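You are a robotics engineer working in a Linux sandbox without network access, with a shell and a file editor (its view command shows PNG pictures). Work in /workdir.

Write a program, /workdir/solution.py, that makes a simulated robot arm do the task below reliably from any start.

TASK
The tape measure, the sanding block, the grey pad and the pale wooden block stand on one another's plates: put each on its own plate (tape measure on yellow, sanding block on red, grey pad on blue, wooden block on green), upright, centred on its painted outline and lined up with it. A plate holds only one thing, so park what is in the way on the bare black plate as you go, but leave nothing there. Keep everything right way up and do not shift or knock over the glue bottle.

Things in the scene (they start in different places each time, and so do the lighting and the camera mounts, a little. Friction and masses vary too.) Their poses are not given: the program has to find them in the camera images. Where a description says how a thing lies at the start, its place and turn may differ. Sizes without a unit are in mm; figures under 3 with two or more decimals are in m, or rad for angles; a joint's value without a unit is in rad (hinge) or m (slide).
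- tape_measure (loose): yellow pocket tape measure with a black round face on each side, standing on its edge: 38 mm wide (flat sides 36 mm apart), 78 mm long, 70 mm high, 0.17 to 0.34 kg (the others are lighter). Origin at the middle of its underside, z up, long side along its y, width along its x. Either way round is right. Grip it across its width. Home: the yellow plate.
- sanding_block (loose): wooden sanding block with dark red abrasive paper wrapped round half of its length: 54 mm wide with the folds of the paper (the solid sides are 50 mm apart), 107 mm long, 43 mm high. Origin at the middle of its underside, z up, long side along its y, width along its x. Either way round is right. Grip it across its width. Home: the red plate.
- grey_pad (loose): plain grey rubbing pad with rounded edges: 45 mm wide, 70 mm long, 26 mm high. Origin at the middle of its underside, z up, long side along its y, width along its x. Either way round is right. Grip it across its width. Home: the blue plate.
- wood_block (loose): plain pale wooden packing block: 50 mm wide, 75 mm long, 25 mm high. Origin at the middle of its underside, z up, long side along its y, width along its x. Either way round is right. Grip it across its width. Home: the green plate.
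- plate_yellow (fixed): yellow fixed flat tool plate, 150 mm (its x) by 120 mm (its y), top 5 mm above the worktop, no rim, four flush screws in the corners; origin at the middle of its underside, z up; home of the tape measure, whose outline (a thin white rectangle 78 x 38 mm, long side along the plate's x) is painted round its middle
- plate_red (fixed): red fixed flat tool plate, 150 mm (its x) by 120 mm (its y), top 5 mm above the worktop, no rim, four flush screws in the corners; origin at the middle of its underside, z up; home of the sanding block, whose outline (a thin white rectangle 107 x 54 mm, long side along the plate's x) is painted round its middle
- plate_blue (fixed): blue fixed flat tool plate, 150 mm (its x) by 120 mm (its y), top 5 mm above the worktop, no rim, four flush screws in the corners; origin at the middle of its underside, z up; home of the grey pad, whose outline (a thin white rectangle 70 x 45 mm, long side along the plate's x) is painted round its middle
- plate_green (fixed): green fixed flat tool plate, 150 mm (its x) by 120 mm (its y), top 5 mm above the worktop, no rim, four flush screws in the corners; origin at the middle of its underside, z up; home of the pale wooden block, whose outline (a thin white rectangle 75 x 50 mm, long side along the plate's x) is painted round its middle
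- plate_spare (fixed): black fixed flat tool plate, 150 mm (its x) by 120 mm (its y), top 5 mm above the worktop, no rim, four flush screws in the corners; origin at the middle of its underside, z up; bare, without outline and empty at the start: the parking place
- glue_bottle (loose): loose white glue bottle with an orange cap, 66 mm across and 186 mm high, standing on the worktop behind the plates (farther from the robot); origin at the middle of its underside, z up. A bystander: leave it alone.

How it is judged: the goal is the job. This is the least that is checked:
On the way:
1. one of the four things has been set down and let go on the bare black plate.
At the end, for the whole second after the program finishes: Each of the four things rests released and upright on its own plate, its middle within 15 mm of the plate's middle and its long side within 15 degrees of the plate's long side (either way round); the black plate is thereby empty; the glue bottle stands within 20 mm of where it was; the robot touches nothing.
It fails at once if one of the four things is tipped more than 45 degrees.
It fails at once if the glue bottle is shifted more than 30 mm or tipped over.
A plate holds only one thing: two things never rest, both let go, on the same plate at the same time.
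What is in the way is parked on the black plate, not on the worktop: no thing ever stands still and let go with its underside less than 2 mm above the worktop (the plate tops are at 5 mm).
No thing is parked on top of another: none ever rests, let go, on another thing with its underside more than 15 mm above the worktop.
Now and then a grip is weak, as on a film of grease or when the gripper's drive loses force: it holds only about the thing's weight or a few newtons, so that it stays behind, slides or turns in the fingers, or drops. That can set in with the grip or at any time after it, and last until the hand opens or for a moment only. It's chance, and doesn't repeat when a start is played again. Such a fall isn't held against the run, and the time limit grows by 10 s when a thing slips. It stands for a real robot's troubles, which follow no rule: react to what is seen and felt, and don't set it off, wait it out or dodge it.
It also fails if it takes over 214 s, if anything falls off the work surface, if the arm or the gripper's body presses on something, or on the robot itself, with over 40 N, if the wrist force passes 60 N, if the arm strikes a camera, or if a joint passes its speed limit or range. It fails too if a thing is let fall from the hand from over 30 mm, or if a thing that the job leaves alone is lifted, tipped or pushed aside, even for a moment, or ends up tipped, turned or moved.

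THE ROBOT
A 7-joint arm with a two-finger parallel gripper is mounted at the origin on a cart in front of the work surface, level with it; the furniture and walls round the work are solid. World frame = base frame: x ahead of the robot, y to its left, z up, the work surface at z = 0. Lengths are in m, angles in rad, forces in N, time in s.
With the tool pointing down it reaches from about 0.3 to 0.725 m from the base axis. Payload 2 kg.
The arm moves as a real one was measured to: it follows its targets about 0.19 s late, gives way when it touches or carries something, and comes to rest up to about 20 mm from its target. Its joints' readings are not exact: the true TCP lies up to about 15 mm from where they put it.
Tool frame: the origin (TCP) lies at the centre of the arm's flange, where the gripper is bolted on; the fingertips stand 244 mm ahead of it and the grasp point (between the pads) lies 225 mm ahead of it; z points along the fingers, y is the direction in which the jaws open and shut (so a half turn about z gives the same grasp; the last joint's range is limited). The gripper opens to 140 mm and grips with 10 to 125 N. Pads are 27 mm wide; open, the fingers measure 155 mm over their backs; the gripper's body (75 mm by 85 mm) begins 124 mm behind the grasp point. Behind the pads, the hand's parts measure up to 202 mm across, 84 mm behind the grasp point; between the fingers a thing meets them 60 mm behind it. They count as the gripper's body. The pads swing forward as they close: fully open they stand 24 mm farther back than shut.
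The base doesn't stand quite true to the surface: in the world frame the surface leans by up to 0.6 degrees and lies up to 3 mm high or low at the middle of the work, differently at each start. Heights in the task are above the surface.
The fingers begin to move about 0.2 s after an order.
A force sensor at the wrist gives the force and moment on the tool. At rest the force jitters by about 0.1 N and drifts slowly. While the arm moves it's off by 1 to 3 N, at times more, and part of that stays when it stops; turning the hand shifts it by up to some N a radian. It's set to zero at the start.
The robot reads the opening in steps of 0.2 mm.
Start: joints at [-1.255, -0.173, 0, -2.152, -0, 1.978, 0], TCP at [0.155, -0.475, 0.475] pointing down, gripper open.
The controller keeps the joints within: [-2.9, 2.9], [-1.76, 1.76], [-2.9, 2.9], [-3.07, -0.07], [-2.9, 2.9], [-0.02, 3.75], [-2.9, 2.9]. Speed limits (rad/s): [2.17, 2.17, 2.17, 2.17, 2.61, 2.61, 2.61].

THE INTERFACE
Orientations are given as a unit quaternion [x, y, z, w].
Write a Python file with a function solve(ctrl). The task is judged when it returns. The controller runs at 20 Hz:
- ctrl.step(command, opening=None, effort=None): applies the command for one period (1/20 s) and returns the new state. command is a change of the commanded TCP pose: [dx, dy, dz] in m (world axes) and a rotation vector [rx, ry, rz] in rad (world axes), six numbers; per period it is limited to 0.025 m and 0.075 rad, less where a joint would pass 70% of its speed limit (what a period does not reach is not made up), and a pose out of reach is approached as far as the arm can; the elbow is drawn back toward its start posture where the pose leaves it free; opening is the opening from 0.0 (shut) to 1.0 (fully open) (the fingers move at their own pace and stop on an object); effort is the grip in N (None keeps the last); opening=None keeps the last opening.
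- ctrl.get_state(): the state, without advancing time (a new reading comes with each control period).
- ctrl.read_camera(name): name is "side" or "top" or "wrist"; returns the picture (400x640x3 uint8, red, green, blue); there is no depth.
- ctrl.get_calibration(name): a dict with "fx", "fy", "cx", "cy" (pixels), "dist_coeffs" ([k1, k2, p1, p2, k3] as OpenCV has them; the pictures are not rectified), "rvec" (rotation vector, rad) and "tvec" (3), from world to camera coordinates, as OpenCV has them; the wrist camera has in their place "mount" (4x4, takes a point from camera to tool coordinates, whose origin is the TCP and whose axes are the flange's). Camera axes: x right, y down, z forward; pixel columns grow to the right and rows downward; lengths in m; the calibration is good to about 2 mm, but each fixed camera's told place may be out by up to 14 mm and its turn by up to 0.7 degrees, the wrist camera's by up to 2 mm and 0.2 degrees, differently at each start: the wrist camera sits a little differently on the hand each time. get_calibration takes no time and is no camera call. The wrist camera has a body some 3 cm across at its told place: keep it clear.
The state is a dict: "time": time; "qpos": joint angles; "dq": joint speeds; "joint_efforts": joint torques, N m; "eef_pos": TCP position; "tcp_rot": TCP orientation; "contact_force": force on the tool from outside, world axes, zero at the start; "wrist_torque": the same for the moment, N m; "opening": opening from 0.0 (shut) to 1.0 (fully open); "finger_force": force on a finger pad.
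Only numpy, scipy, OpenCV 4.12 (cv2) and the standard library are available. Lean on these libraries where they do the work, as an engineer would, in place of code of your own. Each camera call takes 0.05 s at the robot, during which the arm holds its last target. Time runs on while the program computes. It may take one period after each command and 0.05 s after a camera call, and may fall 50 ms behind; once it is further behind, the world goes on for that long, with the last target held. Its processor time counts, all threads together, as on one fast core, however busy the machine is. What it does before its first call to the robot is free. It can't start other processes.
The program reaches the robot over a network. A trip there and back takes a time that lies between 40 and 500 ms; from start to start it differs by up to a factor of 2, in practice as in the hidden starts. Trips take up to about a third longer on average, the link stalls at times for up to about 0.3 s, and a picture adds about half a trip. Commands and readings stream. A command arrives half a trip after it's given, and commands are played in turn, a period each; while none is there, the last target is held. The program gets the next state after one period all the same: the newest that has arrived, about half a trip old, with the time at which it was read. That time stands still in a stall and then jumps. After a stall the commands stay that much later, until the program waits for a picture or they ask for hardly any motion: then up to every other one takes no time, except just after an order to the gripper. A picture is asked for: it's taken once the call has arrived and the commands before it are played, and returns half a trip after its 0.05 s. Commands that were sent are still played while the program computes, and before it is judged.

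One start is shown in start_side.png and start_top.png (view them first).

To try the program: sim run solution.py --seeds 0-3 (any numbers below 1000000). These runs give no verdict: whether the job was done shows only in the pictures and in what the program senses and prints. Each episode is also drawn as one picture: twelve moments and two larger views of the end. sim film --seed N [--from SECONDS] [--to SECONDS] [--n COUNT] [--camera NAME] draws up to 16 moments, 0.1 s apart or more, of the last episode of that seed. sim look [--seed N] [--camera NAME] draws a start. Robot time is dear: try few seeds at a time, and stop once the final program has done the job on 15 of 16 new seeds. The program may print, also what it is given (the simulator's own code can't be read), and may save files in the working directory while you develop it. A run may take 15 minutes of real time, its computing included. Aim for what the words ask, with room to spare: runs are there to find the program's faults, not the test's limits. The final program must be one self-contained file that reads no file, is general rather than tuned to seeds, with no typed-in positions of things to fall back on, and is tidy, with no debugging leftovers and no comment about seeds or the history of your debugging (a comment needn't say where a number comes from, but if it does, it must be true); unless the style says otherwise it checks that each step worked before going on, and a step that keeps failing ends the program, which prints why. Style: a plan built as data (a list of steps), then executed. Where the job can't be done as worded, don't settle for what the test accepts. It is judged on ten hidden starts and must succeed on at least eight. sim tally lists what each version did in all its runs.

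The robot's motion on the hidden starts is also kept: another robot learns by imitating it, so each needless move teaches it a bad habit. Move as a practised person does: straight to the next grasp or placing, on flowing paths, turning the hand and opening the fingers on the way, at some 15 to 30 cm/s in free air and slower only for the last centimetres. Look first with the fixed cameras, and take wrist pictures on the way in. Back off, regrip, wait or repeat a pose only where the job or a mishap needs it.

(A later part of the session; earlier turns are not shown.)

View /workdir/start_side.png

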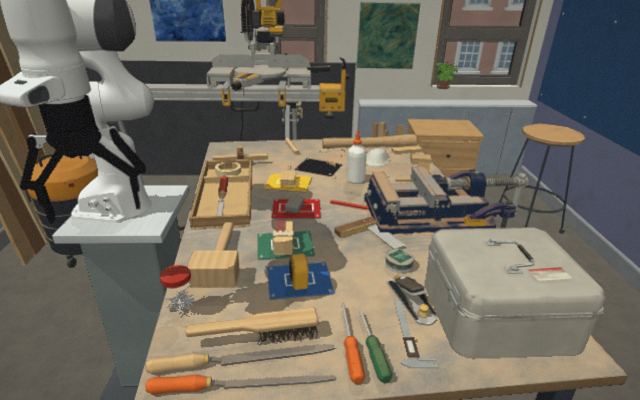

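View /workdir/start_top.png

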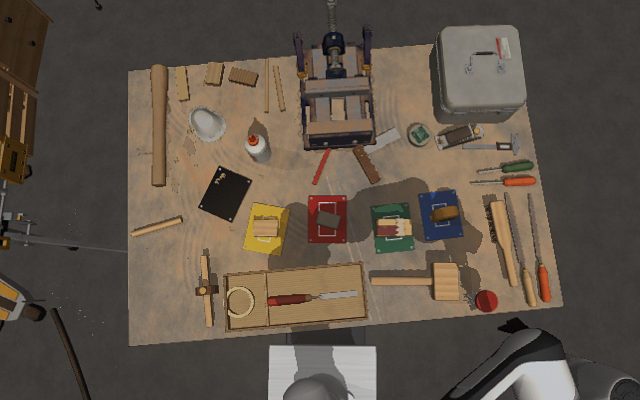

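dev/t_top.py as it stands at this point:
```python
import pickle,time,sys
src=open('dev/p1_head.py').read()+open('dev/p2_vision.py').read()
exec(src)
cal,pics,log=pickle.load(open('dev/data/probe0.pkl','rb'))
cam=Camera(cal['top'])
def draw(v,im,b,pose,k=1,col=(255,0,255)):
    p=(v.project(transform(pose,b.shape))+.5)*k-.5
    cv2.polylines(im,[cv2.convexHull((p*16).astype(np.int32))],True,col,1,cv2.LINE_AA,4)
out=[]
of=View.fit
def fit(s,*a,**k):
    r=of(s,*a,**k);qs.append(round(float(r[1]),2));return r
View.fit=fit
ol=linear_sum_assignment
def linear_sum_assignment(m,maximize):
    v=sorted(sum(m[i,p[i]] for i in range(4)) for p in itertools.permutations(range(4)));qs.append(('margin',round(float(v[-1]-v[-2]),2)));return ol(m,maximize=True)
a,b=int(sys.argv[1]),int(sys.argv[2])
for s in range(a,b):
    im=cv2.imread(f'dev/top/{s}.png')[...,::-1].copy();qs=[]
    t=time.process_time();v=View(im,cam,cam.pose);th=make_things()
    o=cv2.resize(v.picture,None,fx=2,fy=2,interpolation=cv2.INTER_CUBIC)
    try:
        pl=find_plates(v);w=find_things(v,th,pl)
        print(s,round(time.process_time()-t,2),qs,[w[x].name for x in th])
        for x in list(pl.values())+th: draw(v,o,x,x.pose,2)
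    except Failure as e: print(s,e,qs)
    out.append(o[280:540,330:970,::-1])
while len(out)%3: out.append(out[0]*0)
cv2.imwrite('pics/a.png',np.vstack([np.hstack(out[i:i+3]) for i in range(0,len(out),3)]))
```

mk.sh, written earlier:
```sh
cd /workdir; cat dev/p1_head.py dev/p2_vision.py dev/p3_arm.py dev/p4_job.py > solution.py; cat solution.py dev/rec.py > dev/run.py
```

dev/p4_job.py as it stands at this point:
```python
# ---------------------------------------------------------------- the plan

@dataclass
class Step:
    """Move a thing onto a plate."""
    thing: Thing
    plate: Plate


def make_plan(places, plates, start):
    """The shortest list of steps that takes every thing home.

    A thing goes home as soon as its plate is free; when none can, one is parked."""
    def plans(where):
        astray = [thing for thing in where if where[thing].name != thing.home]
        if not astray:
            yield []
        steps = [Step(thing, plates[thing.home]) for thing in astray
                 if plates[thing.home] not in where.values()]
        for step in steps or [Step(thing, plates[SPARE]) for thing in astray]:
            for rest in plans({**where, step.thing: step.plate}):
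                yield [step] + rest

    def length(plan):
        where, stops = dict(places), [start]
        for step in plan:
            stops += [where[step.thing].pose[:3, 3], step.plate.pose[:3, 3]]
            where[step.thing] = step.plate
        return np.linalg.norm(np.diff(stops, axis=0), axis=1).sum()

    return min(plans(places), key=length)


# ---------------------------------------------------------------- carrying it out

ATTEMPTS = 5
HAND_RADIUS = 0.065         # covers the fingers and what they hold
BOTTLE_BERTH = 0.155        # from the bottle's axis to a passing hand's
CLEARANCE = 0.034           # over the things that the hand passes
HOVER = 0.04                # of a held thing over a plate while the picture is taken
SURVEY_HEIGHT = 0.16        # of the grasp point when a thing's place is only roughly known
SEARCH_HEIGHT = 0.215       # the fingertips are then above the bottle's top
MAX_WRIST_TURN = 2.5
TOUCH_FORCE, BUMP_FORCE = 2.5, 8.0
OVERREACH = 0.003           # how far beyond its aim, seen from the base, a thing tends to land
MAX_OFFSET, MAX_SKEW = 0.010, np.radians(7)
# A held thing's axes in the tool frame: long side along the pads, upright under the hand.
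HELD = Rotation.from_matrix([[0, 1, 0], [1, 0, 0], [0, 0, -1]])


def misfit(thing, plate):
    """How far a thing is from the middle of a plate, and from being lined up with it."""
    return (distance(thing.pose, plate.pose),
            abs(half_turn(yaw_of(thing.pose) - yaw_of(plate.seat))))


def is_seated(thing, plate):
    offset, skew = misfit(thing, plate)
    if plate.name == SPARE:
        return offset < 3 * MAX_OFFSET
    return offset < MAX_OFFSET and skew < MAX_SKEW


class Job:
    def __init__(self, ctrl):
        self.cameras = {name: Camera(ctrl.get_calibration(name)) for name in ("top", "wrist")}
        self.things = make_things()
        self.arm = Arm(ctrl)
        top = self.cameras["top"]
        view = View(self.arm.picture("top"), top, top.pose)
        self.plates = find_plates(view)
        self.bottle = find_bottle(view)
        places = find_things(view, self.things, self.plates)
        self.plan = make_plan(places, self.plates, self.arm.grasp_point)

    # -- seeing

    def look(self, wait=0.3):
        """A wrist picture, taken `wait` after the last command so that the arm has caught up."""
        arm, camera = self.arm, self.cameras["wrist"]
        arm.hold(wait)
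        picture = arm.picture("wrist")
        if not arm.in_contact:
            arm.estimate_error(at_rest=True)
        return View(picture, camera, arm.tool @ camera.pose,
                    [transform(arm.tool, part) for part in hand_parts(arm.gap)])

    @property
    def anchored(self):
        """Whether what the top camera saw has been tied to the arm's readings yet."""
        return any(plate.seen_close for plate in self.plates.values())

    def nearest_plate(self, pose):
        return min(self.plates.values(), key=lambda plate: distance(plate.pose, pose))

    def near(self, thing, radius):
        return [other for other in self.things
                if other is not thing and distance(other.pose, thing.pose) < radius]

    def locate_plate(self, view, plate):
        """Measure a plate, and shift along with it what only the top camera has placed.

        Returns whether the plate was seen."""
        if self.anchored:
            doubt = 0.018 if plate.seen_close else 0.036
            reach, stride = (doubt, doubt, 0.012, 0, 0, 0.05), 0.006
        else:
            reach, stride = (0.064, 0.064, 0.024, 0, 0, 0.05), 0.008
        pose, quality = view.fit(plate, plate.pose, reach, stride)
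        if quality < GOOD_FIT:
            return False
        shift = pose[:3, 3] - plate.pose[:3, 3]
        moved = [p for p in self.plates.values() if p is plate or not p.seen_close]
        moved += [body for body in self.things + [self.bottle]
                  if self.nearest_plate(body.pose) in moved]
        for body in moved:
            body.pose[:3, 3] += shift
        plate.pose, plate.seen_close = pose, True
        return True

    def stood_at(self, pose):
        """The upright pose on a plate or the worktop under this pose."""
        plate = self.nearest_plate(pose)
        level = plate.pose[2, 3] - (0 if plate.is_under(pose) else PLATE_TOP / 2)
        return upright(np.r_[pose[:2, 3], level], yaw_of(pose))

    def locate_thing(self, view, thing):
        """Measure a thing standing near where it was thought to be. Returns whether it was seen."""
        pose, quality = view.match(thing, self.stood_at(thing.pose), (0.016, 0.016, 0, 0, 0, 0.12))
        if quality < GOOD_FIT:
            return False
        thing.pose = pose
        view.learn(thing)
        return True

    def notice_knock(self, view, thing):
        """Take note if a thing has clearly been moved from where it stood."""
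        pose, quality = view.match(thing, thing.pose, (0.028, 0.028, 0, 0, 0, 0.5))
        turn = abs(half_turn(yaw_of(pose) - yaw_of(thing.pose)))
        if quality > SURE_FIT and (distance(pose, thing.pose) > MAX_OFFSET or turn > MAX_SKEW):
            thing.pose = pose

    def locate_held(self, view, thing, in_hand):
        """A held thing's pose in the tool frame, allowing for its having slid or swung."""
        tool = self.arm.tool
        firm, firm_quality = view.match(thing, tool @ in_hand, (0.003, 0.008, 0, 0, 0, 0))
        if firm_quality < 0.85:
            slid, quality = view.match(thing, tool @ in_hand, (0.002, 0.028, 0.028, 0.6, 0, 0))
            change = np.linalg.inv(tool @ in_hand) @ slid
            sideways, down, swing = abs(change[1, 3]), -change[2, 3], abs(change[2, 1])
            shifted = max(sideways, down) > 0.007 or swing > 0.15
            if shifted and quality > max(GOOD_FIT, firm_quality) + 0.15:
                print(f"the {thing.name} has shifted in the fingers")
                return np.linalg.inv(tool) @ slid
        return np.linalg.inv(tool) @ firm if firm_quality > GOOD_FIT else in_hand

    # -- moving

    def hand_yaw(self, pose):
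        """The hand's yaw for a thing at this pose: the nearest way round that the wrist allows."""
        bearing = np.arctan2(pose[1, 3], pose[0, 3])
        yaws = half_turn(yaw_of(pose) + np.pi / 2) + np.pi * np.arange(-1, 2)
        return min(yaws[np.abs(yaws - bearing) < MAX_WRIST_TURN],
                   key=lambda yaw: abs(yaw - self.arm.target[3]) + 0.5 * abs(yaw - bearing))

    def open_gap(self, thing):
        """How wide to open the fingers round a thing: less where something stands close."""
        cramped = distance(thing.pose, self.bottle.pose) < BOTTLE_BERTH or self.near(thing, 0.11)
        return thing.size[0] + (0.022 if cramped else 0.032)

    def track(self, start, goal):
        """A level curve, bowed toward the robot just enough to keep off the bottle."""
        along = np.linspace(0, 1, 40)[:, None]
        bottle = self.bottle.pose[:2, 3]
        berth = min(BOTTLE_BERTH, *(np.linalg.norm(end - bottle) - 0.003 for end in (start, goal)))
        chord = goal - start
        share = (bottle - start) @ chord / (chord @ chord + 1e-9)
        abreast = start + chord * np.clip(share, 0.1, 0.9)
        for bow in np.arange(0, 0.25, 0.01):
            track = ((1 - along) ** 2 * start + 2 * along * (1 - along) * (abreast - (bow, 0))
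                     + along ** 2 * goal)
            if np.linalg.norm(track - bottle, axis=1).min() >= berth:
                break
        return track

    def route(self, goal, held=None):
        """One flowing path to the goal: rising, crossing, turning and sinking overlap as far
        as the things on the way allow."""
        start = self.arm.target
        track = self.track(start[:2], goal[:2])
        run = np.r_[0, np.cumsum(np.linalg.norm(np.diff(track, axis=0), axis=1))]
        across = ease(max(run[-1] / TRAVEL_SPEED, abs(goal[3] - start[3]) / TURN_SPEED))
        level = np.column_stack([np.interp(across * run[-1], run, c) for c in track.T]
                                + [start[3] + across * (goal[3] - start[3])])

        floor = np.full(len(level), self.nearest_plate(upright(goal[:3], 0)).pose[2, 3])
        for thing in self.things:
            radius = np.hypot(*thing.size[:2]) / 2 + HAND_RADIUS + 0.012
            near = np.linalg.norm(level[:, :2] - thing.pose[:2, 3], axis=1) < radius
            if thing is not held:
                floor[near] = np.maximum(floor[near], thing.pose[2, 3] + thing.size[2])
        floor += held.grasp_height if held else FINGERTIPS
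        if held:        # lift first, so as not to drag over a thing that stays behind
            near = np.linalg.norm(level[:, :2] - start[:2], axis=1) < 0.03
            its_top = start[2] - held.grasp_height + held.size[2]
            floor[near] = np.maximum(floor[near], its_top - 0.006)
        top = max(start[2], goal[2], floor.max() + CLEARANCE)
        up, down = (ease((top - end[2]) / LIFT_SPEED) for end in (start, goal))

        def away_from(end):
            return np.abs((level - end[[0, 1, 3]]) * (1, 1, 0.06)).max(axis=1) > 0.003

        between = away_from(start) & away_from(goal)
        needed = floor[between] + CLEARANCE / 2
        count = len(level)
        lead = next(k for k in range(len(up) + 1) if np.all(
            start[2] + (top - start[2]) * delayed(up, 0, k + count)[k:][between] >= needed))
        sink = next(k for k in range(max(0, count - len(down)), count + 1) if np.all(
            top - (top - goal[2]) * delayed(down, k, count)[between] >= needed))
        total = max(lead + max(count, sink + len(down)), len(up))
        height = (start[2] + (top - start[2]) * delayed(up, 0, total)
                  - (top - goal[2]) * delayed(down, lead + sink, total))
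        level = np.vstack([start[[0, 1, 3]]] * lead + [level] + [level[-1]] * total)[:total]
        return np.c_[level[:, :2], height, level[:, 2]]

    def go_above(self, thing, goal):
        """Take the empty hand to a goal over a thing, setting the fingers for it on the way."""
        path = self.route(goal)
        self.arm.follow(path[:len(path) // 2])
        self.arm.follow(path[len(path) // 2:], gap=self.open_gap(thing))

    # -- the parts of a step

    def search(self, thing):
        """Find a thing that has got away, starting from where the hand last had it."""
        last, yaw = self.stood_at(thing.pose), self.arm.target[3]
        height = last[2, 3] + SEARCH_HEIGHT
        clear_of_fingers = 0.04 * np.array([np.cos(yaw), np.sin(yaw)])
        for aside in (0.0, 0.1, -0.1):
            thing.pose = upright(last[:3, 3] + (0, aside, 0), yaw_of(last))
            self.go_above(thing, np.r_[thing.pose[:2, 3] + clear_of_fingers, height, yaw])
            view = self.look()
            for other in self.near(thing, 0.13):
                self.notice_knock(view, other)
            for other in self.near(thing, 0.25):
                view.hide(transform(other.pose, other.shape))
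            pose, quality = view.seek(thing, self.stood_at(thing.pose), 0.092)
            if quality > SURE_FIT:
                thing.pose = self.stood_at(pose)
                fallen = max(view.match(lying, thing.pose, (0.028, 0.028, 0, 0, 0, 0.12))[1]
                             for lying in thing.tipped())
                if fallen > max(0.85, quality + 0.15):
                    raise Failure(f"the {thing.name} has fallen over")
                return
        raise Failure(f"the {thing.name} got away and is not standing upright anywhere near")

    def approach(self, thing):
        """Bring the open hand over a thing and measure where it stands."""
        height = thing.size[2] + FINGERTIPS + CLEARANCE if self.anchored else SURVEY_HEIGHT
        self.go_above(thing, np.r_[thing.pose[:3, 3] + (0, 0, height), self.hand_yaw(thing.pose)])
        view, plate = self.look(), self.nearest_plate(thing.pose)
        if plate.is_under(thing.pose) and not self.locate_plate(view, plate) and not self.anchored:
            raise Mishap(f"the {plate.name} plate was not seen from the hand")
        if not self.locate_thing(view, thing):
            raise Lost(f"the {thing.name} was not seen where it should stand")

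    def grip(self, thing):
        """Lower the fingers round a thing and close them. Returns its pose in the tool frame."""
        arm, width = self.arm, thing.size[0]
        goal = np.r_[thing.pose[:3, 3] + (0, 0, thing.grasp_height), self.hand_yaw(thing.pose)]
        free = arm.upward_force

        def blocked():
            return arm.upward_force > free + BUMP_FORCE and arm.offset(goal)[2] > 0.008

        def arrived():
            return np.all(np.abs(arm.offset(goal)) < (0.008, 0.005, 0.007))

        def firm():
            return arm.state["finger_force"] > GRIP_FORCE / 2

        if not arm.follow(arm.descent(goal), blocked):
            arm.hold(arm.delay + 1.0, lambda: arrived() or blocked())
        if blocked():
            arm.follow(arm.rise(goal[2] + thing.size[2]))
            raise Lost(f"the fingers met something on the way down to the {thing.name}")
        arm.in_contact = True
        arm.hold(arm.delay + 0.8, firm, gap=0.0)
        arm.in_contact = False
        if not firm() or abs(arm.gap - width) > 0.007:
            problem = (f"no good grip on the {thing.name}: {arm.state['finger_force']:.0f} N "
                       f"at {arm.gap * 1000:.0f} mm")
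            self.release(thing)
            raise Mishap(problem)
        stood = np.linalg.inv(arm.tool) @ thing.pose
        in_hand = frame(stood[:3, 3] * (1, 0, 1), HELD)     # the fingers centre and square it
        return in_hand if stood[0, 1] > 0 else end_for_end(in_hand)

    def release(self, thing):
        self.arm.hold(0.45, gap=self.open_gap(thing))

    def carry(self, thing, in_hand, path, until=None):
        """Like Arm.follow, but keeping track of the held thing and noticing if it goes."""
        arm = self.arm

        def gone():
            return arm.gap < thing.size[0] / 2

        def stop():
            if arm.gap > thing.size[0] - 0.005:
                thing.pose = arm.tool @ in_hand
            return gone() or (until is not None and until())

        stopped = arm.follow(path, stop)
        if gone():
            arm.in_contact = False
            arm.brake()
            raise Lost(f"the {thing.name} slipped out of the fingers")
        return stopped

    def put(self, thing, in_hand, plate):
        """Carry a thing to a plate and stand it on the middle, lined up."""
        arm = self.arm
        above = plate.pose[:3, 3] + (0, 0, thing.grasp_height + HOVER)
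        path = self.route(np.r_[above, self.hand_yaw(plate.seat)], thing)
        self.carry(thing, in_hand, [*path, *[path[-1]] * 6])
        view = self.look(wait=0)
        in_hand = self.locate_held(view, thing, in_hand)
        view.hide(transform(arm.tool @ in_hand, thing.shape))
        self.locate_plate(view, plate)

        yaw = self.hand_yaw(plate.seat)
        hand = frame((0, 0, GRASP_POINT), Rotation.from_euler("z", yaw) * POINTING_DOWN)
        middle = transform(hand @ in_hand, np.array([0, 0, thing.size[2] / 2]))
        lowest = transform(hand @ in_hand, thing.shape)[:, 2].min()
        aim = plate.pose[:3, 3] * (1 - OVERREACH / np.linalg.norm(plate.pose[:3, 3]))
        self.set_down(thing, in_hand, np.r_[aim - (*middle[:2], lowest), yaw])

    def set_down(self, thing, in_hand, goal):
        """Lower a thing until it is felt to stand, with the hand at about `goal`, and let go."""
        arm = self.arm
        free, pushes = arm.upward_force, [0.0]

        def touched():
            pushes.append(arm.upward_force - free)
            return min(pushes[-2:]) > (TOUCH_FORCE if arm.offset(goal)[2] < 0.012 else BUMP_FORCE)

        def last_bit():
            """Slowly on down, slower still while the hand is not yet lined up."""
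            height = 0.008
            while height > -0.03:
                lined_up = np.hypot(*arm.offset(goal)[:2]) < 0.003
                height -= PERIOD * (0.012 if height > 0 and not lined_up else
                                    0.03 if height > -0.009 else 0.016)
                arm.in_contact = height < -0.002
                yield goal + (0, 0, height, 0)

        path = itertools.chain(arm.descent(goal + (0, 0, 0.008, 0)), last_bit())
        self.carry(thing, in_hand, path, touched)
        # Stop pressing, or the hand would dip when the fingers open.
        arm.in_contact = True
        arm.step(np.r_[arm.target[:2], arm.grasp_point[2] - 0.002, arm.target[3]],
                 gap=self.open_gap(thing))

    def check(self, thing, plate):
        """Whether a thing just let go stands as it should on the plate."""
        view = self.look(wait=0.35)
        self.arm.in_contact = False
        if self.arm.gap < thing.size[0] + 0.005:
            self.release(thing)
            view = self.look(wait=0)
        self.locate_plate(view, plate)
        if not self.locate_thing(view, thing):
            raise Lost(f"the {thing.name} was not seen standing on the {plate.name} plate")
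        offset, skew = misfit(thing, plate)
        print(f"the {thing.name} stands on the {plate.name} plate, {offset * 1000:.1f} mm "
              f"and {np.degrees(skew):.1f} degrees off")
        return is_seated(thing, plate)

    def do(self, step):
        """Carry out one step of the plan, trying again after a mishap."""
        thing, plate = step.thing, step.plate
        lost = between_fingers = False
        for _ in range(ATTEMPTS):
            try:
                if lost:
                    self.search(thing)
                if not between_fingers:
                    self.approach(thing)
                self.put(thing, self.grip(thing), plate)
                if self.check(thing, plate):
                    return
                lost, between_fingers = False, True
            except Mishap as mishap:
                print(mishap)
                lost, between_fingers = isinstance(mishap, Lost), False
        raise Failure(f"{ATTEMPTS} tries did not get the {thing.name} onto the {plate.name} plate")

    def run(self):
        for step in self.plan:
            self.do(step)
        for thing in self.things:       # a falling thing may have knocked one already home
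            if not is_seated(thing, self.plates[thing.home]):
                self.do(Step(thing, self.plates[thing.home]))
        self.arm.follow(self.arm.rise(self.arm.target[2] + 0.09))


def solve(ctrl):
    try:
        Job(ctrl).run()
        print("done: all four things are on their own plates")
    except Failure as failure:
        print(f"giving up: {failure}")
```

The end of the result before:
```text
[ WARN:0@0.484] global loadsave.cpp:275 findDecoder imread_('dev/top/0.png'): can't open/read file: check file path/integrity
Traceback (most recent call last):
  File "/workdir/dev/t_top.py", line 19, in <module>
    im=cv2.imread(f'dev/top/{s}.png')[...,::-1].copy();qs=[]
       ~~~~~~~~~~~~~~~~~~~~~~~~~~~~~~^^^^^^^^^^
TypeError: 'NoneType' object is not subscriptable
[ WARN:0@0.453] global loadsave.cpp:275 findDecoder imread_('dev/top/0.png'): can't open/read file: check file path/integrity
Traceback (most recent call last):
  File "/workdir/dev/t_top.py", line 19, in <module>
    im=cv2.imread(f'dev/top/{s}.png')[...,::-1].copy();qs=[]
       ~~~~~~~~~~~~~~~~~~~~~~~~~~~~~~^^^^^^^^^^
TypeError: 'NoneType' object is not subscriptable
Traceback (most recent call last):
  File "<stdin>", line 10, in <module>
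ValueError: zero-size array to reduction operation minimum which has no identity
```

```bash
cd /workdir && ls dev/top | sort -n | sed -n '1p;$p'; python - <<'E'
def sub(p,a,b):
    s=open(p).read();assert s.count(a)==1,a;open(p,'w').write(s.replace(a,b))
sub('dev/p4_job.py','''                    self.approach(thing)
                self.put''','''                    self.approach(thing)
                    if is_seated(thing, plate):     # it got away just where it was to go
                        return
                self.put''')
E
sh dev/mk.sh; lo=$(ls dev/top | sort -n | head -1 | cut -d. -f1); hi=$(( $(ls dev/top | sort -n | tail -1 | cut -d. -f1) + 1 ))
python dev/t_top.py $lo $hi > /tmp/top_after.txt
sed "s/^exec(src)/exec(src.replace('0.26, 0.58','0.26, 0.46').replace('0.0525, 0.107, 0.043','0.051, 0.107, 0.042'))/" dev/t_top.py > /tmp/t.py; python /tmp/t.py $lo $hi > /tmp/top_before.txt
python dev/t_top.py $lo $((lo+18)) >/dev/null
python - <<'E'
import re
import numpy as np
for n in('before','after'):
    L=open(f'/tmp/top_{n}.txt').read().splitlines()
    Q=[];A=[]
    for l in L:
        m=re.match(r'\d+ [\d.]+ (\[.*\]) (\[.*\])$',l)
        if not m: print('FAIL',l);continue
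        q=eval(m[1]);Q.append([x if not isinstance(x,tuple) else x[1] for x in q]);A.append(m[2])
    print(n,len(Q),np.min(Q,0),np.mean(Q,0).round(2),hash(tuple(A)))
E
```

```text
1.png
72.png
before 72 [0.94 0.94 0.78 0.76 0.85 0.36 0.9  0.79 0.94 0.9 ] [0.99 0.99 0.93 0.91 1.   0.63 0.99 0.95 1.   0.99] -2386557587691336023
after 72 [0.94 0.94 0.78 0.76 0.86 0.36 0.86 0.78 0.94 0.9 ] [0.99 0.99 0.93 0.91 1.   0.63 0.99 0.94 1.   0.99] -2386557587691336023
```

```bash
cd /workdir && awk 'length>100' solution.py; sim run solution.py --seeds 200-203
```

```text
seed 200: ran (53.97 s, 0.78 s of it while the program computed)
  peaks (forces smoothed over 0.04 s; joint_speed as a share of its limit): {'wrist_N': 9.3, 'joint_speed': 0.57}
  printed:
    the wooden block stands on the black plate, 3.5 mm and 1.8 degrees off
    the tape measure stands on the yellow plate, 2.6 mm and 0.1 degrees off
    the grey pad stands on the blue plate, 1.6 mm and 0.2 degrees off
    the sanding block stands on the red plate, 4.1 mm and 0.7 degrees off
    the wooden block stands on the green plate, 2.6 mm and 1.3 degrees off
    done: all four things are on their own plates
seed 201: ran (50.13 s, 1.01 s of it while the program computed)
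  peaks (forces smoothed over 0.04 s; joint_speed as a share of its limit): {'wrist_N': 8.6, 'joint_speed': 0.4}
  printed:
    the wooden block stands on the black plate, 2.3 mm and 1.9 degrees off
    the sanding block stands on the red plate, 4.1 mm and 1.3 degrees off
    the grey pad stands on the blue plate, 1.3 mm and 0.9 degrees off
    the tape measure stands on the yellow plate, 2.6 mm and 0.2 degrees off
    the wooden block stands on the green plate, 6.0 mm and 0.7 degrees off
    done: all four things are on their own plates
seed 202: ran (64.73 s, 1.02 s of it while the program computed)
  peaks (forces smoothed over 0.04 s; joint_speed as a share of its limit): {'wrist_N': 10.15, 'joint_speed': 0.59}
  printed:
    the sanding block stands on the black plate, 0.3 mm and 0.5 degrees off
    the wooden block stands on the green plate, 1.5 mm and 0.0 degrees off
    the sanding block stands on the red plate, 3.5 mm and 0.8 degrees off
    the tape measure stands on the black plate, 5.4 mm and 0.9 degrees off
    the grey pad stands on the blue plate, 0.6 mm and 0.8 degrees off
    the tape measure stands on the yellow plate, 5.4 mm and 0.5 degrees off
    done: all four things are on their own plates
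seed 203: ran (59.14 s, 1.1 s of it while the program computed)
  peaks (forces smoothed over 0.04 s; joint_speed as a share of its limit): {'wrist_N': 8.9, 'joint_speed': 0.57}
  printed:
    the grey pad stands on the black plate, 3.5 mm and 2.2 degrees off
    the sanding block stands on the red plate, 4.0 mm and 1.3 degrees off
    the grey pad stands on the blue plate, 5.6 mm and 1.2 degrees off
    the tape measure stands on the black plate, 0.1 mm and 0.9 degrees off
    the wooden block stands on the green plate, 6.0 mm and 0.2 degrees off
    the tape measure stands on the yellow plate, 0.9 mm and 0.7 degrees off
    done: all four things are on their own plates
seed 200 drawn, picture: /workdir/pics/film_33_200.png
seed 201 drawn, picture: /workdir/pics/film_33_201.png
seed 202 drawn, picture: /workdir/pics/film_33_202.png
seed 203 drawn, picture: /workdir/pics/film_33_203.png
4 run
```

```bash
cd /workdir && sim run solution.py --seeds 204-207
```

```text
seed 204: ran (48.59 s, 0.89 s of it while the program computed)
  peaks (forces smoothed over 0.04 s; joint_speed as a share of its limit): {'wrist_N': 9.39, 'joint_speed': 0.54}
  printed:
    the tape measure stands on the black plate, 2.6 mm and 1.5 degrees off
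    the wooden block stands on the green plate, 1.1 mm and 0.3 degrees off
    the sanding block stands on the red plate, 1.0 mm and 0.0 degrees off
    the grey pad stands on the blue plate, 4.9 mm and 0.0 degrees off
    the tape measure stands on the yellow plate, 2.8 mm and 1.3 degrees off
    done: all four things are on their own plates
seed 205: ran (55.22 s, 0.59 s of it while the program computed)
  peaks (forces smoothed over 0.04 s; joint_speed as a share of its limit): {'wrist_N': 8.33, 'joint_speed': 0.62}
  printed:
    the tape measure stands on the black plate, 5.6 mm and 0.7 degrees off
    the wooden block stands on the green plate, 4.0 mm and 0.1 degrees off
    the sanding block stands on the red plate, 5.9 mm and 1.1 degrees off
    the grey pad stands on the blue plate, 2.3 mm and 0.3 degrees off
    the tape measure stands on the yellow plate, 1.1 mm and 0.4 degrees off
    done: all four things are on their own plates
seed 206: ran (56.61 s, 1.1 s of it while the program computed)
  peaks (forces smoothed over 0.04 s; joint_speed as a share of its limit): {'wrist_N': 8.95, 'joint_speed': 0.58}
  printed:
    the wooden block stands on the black plate, 3.9 mm and 1.1 degrees off
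    the tape measure stands on the yellow plate, 4.4 mm and 4.4 degrees off
    the wooden block stands on the green plate, 0.1 mm and 0.4 degrees off
    the grey pad stands on the black plate, 1.5 mm and 1.2 degrees off
    the sanding block stands on the red plate, 2.1 mm and 0.2 degrees off
    the grey pad stands on the blue plate, 6.0 mm and 0.5 degrees off
    done: all four things are on their own plates
seed 207: ran (52.94 s, 0.93 s of it while the program computed)
  peaks (forces smoothed over 0.04 s; joint_speed as a share of its limit): {'wrist_N': 10.52, 'joint_speed': 0.55}
  printed:
    the tape measure stands on the black plate, 1.4 mm and 2.5 degrees off
    the wooden block stands on the green plate, 2.6 mm and 0.5 degrees off
    the sanding block stands on the red plate, 1.0 mm and 0.2 degrees off
    the grey pad stands on the blue plate, 2.4 mm and 0.3 degrees off
    the tape measure stands on the yellow plate, 1.6 mm and 0.8 degrees off
    done: all four things are on their own plates
seed 204 drawn, picture: /workdir/pics/film_37_204.png
seed 205 drawn, picture: /workdir/pics/film_37_205.png
seed 206 drawn, picture: /workdir/pics/film_37_206.png
seed 207 drawn, picture: /workdir/pics/film_37_207.png
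4 run
```

```bash
cd /workdir && sim run solution.py --seeds 208-211
```

```text
seed 208: ran (63.43 s, 0.68 s of it while the program computed)
  peaks (forces smoothed over 0.04 s; joint_speed as a share of its limit): {'wrist_N': 8.24, 'joint_speed': 0.55}
  printed:
    the wooden block stands on the black plate, 4.3 mm and 0.5 degrees off
    the tape measure stands on the yellow plate, 1.0 mm and 0.1 degrees off
    the wooden block stands on the green plate, 1.1 mm and 1.3 degrees off
    the sanding block stands on the black plate, 5.1 mm and 1.0 degrees off
    the grey pad stands on the blue plate, 2.7 mm and 0.6 degrees off
    the sanding block stands on the red plate, 3.5 mm and 0.2 degrees off
    done: all four things are on their own plates
seed 209: ran (50.41 s, 0.67 s of it while the program computed)
  peaks (forces smoothed over 0.04 s; joint_speed as a share of its limit): {'wrist_N': 7.69, 'joint_speed': 0.58}
  printed:
    the grey pad stands on the black plate, 1.2 mm and 0.9 degrees off
    the tape measure stands on the yellow plate, 7.2 mm and 2.1 degrees off
    the wooden block stands on the green plate, 3.2 mm and 0.4 degrees off
    the sanding block stands on the red plate, 1.2 mm and 0.7 degrees off
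    the grey pad stands on the blue plate, 3.6 mm and 0.0 degrees off
    done: all four things are on their own plates
seed 210: ran (53.75 s, 1.88 s of it while the program computed)
  peaks (forces smoothed over 0.04 s; joint_speed as a share of its limit): {'wrist_N': 9.67, 'joint_speed': 0.57}
  printed:
    the wooden block stands on the black plate, 3.1 mm and 1.6 degrees off
    the tape measure stands on the yellow plate, 7.4 mm and 1.7 degrees off
    the grey pad stands on the blue plate, 2.9 mm and 0.2 degrees off
    the sanding block slipped out of the fingers
    the sanding block stands on the red plate, 3.0 mm and 1.3 degrees off
    the wooden block stands on the green plate, 7.2 mm and 0.1 degrees off
    done: all four things are on their own plates
seed 211: ran (61.28 s, 0.78 s of it while the program computed)
  peaks (forces smoothed over 0.04 s; joint_speed as a share of its limit): {'wrist_N': 7.71, 'joint_speed': 0.58}
  printed:
    the wooden block stands on the black plate, 2.1 mm and 0.4 degrees off
    the tape measure stands on the yellow plate, 2.0 mm and 1.1 degrees off
    the wooden block stands on the green plate, 6.5 mm and 1.1 degrees off
    the grey pad stands on the black plate, 4.4 mm and 0.6 degrees off
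    the sanding block stands on the red plate, 3.3 mm and 0.6 degrees off
    the grey pad stands on the blue plate, 2.2 mm and 0.4 degrees off
    done: all four things are on their own plates
seed 208 drawn, picture: /workdir/pics/film_41_208.png
seed 209 drawn, picture: /workdir/pics/film_41_209.png
seed 210 drawn, picture: /workdir/pics/film_41_210.png
seed 211 drawn, picture: /workdir/pics/film_41_211.png
4 run
```

```bash
cd /workdir && sim run solution.py --seeds 212-215; python - <<'E'
import cv2,glob,numpy as np
for k,lo in enumerate((200,208)):
    o=[]
    for s in range(lo,lo+8):
        im=cv2.imread(glob.glob(f'pics/film_*_{s}.png')[0])
        side=cv2.resize(im[450+60:675-20,900+70:1200-70],None,fx=2.4,fy=2.4,interpolation=cv2.INTER_CUBIC)[:330]
        t=np.hstack([im[675+60:675+390,600+80:600+560],side[:,:380]]);t=t.copy();cv2.putText(t,str(s),(5,25),0,.9,(255,255,255),2);o.append(t)
    cv2.imwrite(f'pics/end{k}.png',np.vstack([np.hstack(o[i:i+2]) for i in range(0,8,2)]))
E
```

```text
seed 212: ran (59.15 s, 0.64 s of it while the program computed)
  peaks (forces smoothed over 0.04 s; joint_speed as a share of its limit): {'wrist_N': 7.46, 'joint_speed': 0.56}
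  printed:
    the grey pad stands on the black plate, 2.7 mm and 0.8 degrees off
    the sanding block stands on the red plate, 1.2 mm and 0.3 degrees off
    the grey pad stands on the blue plate, 1.0 mm and 0.2 degrees off
    the wooden block stands on the black plate, 4.4 mm and 0.1 degrees off
    the tape measure stands on the yellow plate, 2.8 mm and 0.2 degrees off
    the wooden block stands on the green plate, 0.2 mm and 0.2 degrees off
    done: all four things are on their own plates
seed 213: ran (64.76 s, 2.04 s of it while the program computed)
  peaks (forces smoothed over 0.04 s; joint_speed as a share of its limit): {'wrist_N': 17.51, 'joint_speed': 0.59}
  printed:
    the sanding block stands on the black plate, 7.5 mm and 0.1 degrees off
    the wooden block stands on the green plate, 0.9 mm and 0.6 degrees off
    the sanding block slipped out of the fingers
    the grey pad has shifted in the fingers
    the grey pad stands on the black plate, 2.8 mm and 0.2 degrees off
    the tape measure has shifted in the fingers
    the tape measure stands on the yellow plate, 3.4 mm and 4.8 degrees off
    the grey pad stands on the blue plate, 3.8 mm and 0.6 degrees off
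    done: all four things are on their own plates
seed 214: ran (48.65 s, 0.84 s of it while the program computed)
  peaks (forces smoothed over 0.04 s; joint_speed as a share of its limit): {'wrist_N': 6.61, 'joint_speed': 0.6}
  printed:
    the grey pad stands on the black plate, 3.2 mm and 1.2 degrees off
    the sanding block stands on the red plate, 2.5 mm and 0.5 degrees off
    the wooden block stands on the green plate, 2.9 mm and 0.3 degrees off
    the tape measure stands on the yellow plate, 1.4 mm and 0.3 degrees off
    the grey pad stands on the blue plate, 2.9 mm and 2.4 degrees off
    done: all four things are on their own plates
seed 215: ran (53.19 s, 0.81 s of it while the program computed)
  peaks (forces smoothed over 0.04 s; joint_speed as a share of its limit): {'wrist_N': 9.89, 'joint_speed': 0.58}
  printed:
    the sanding block stands on the black plate, 5.0 mm and 0.5 degrees off
    the wooden block stands on the green plate, 3.4 mm and 0.4 degrees off
    the tape measure stands on the yellow plate, 1.4 mm and 0.3 degrees off
    the grey pad stands on the blue plate, 3.0 mm and 1.5 degrees off
    the sanding block stands on the red plate, 1.1 mm and 0.5 degrees off
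    done: all four things are on their own plates
seed 212 drawn, picture: /workdir/pics/film_45_212.png
seed 213 drawn, picture: /workdir/pics/film_45_213.png
seed 214 drawn, picture: /workdir/pics/film_45_214.png
seed 215 drawn, picture: /workdir/pics/film_45_215.png
4 run
```

View /workdir/pics/end0.png

View /workdir/pics/end1.png

View /workdir/pics/film_45_213.png

```bash
cd /workdir && sim tally
```

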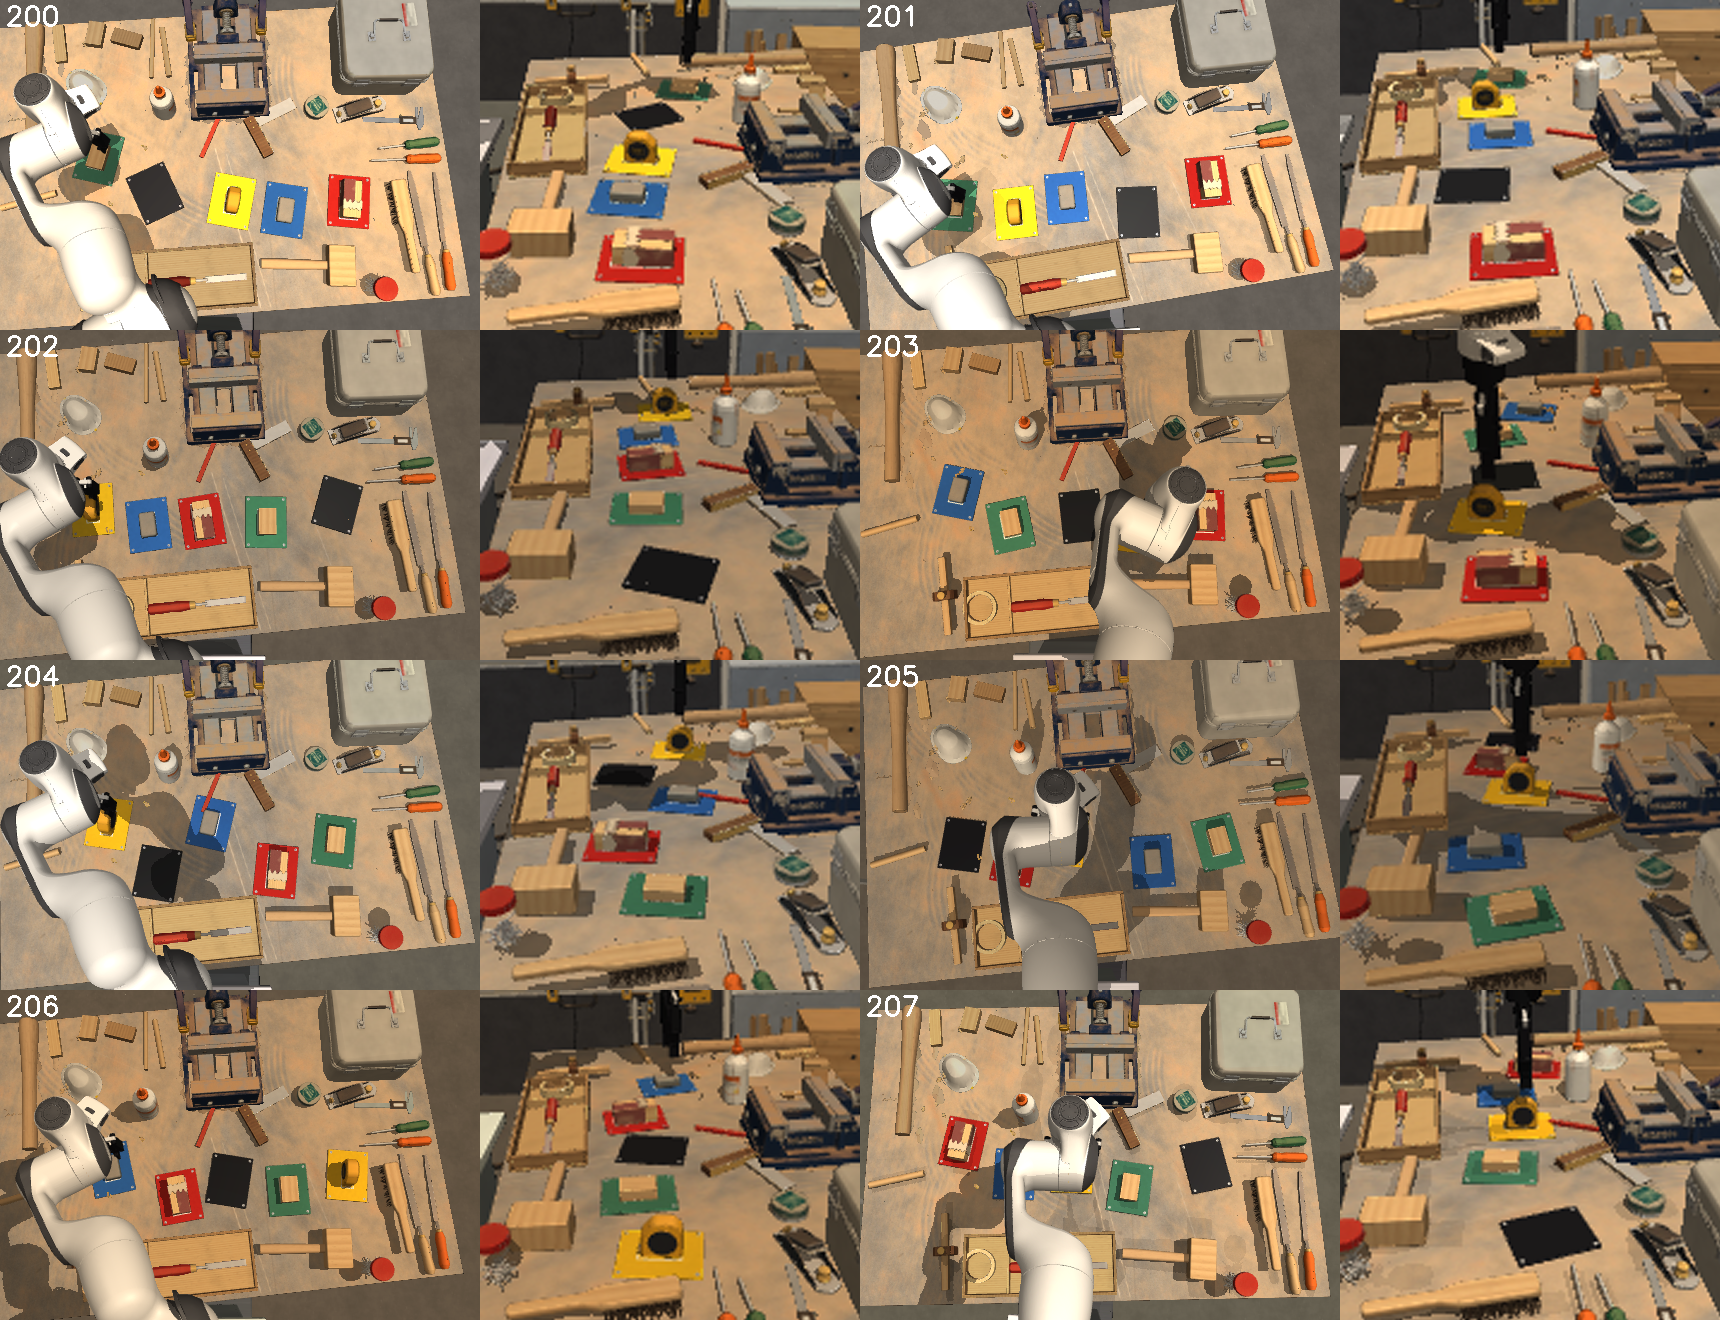

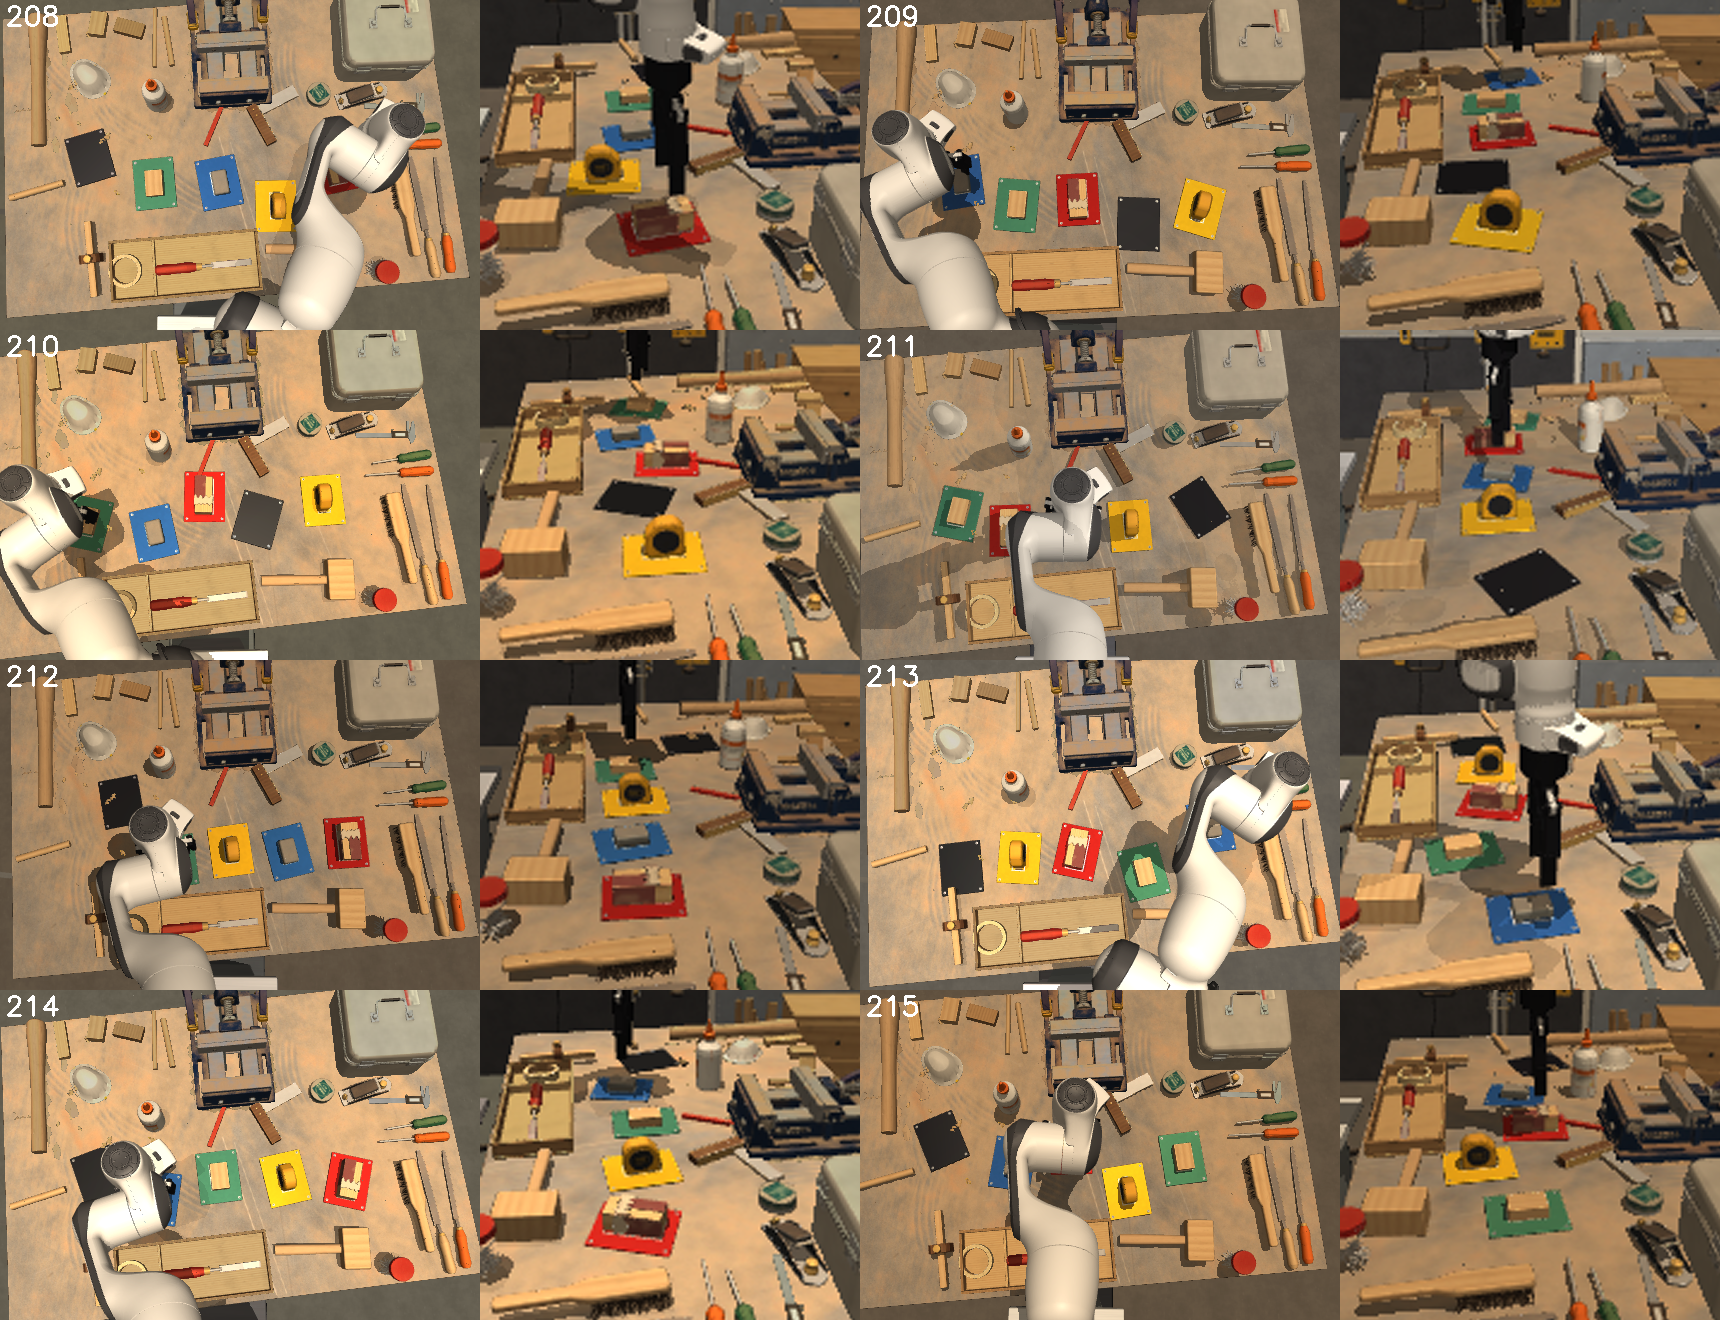

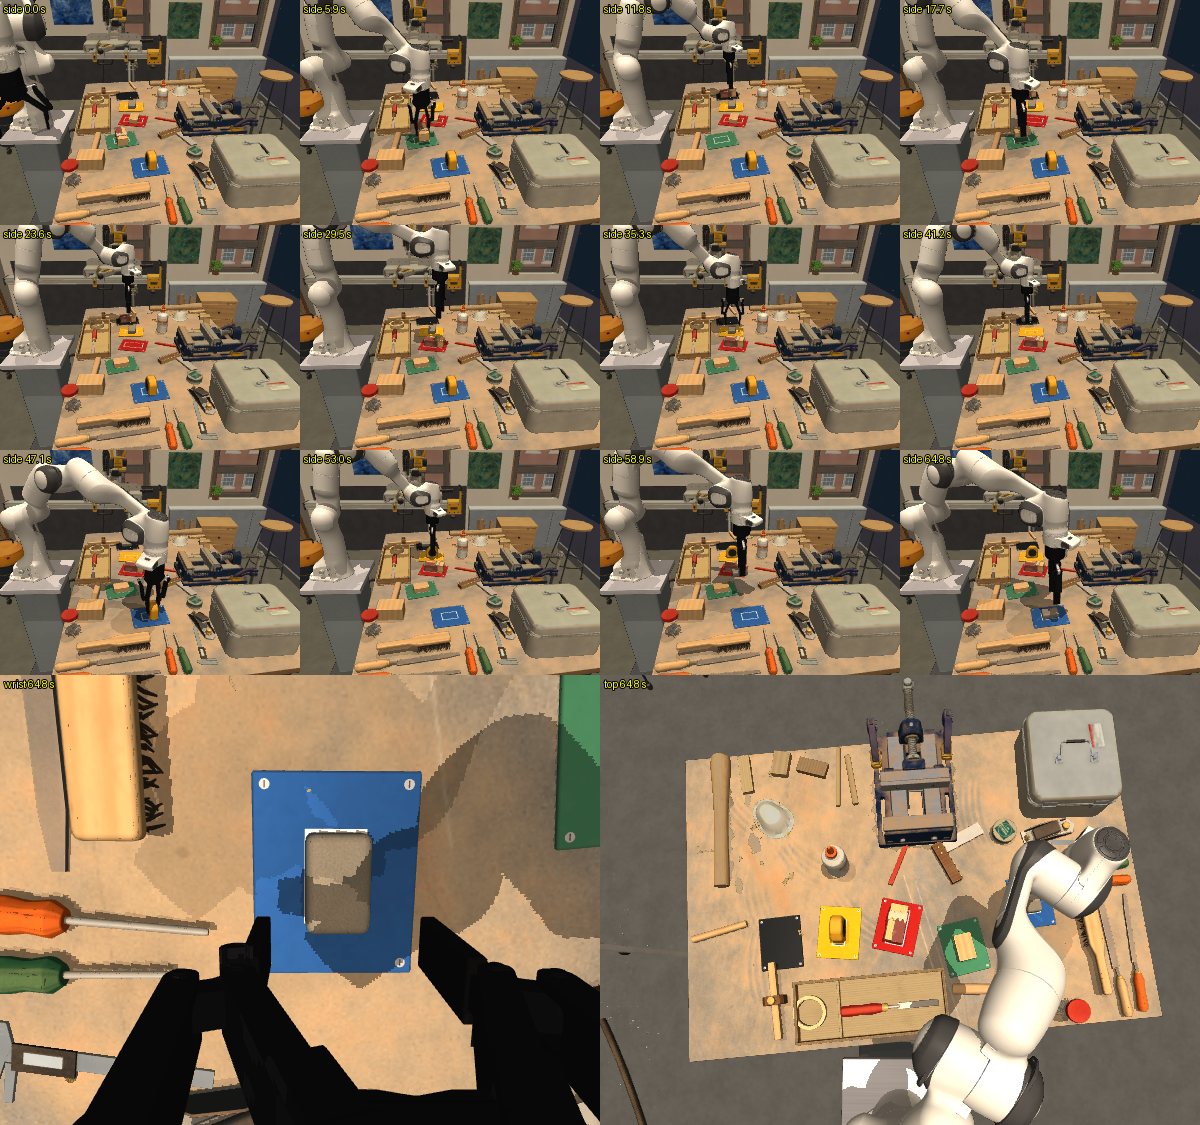

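```text
version 1, dev/probe.py: 1 runs, on seeds 0; peak wrist force 1 N, highest fall 0 mm, largest shift of a thing to be left alone 0 mm
version 2, dev/run.py: 1 runs, on seeds 0; peak wrist force 20 N, highest fall 0 mm, largest shift of a thing to be left alone 0 mm
version 3, dev/run.py: 3 runs, on seeds 1-3; peak wrist force 32 N, highest fall 2 mm, largest shift of a thing to be left alone 0 mm
version 4, dev/run.py: 4 runs, on seeds 1,3,5,20; peak wrist force 10 N, highest fall 2 mm, largest shift of a thing to be left alone 0 mm
version 5, dev/run_inj.py: 3 runs, on seeds 7-9; peak wrist force 16 N, highest fall 60 mm, largest shift of a thing to be left alone 0 mm
version 6, dev/run.py: 2 runs, on seeds 23,60; peak wrist force 10 N, highest fall 1 mm, largest shift of a thing to be left alone 0 mm
version 7, solution.py: 4 runs, on seeds 100-103; peak wrist force 11 N, highest fall 0 mm, largest shift of a thing to be left alone 0 mm
version 8, dev/run.py: 2 runs, on seeds 101,103; peak wrist force 11 N, highest fall 0 mm, largest shift of a thing to be left alone 0 mm
version 9, solution.py: 8 runs, on seeds 104-111; peak wrist force 11 N, highest fall 1 mm, largest shift of a thing to be left alone 0 mm
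version 10, dev/run.py: 1 runs, on seeds 108; peak wrist force 9 N, highest fall 0 mm, largest shift of a thing to be left alone 0 mm
version 11, solution.py as it stands: 16 runs, on seeds 200-215; peak wrist force 18 N, highest fall 5 mm, largest shift of a thing to be left alone 0 mm
```

```bash
cd /workdir && sim film --seed 213 --from 24 --to 54 --n 16 --camera wrist; python -m pyflakes solution.py 2>&1 | head; grep -niE 'seed|debug|open\(|pickle' solution.py; wc -l solution.py
```

```text
picture: /workdir/pics/part_0_213.png
1062 solution.py
```

View /workdir/pics/part_0_213.png

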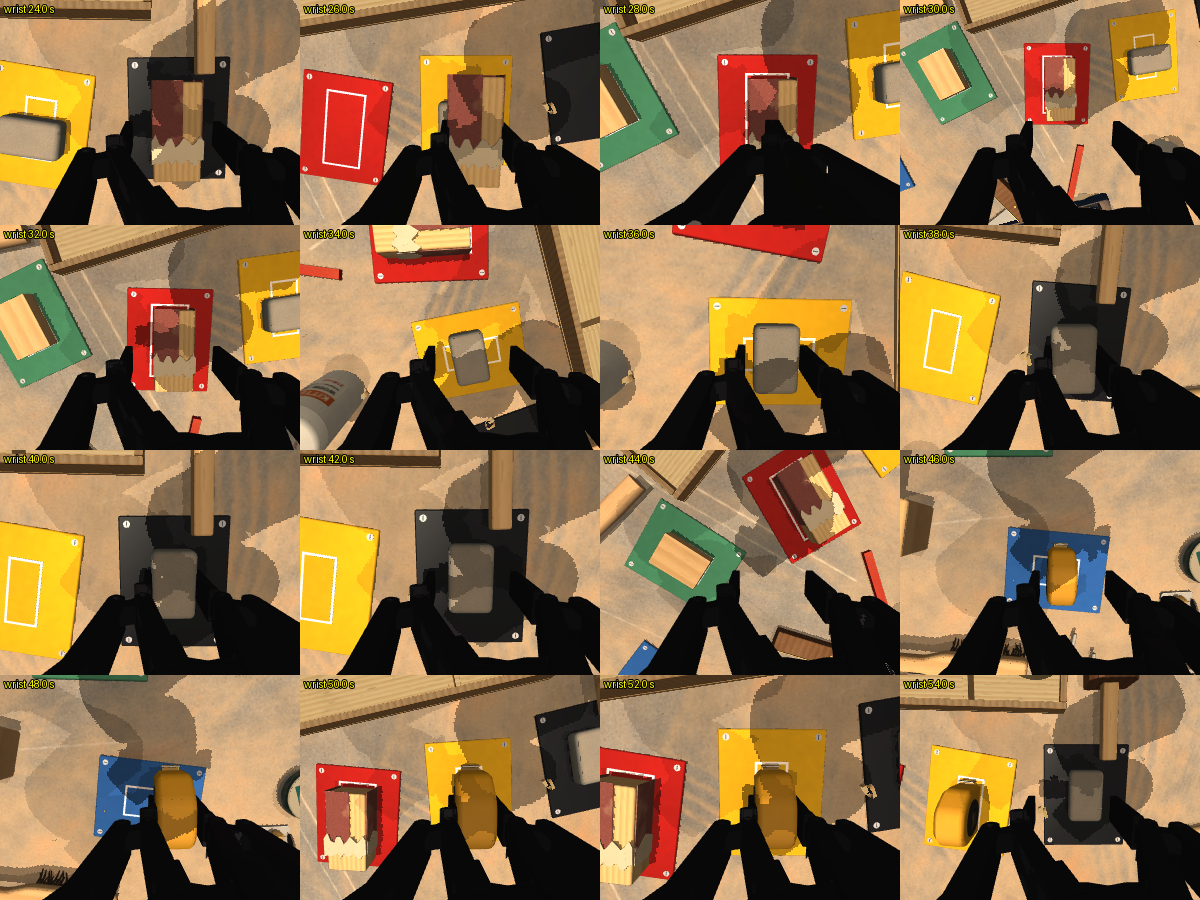

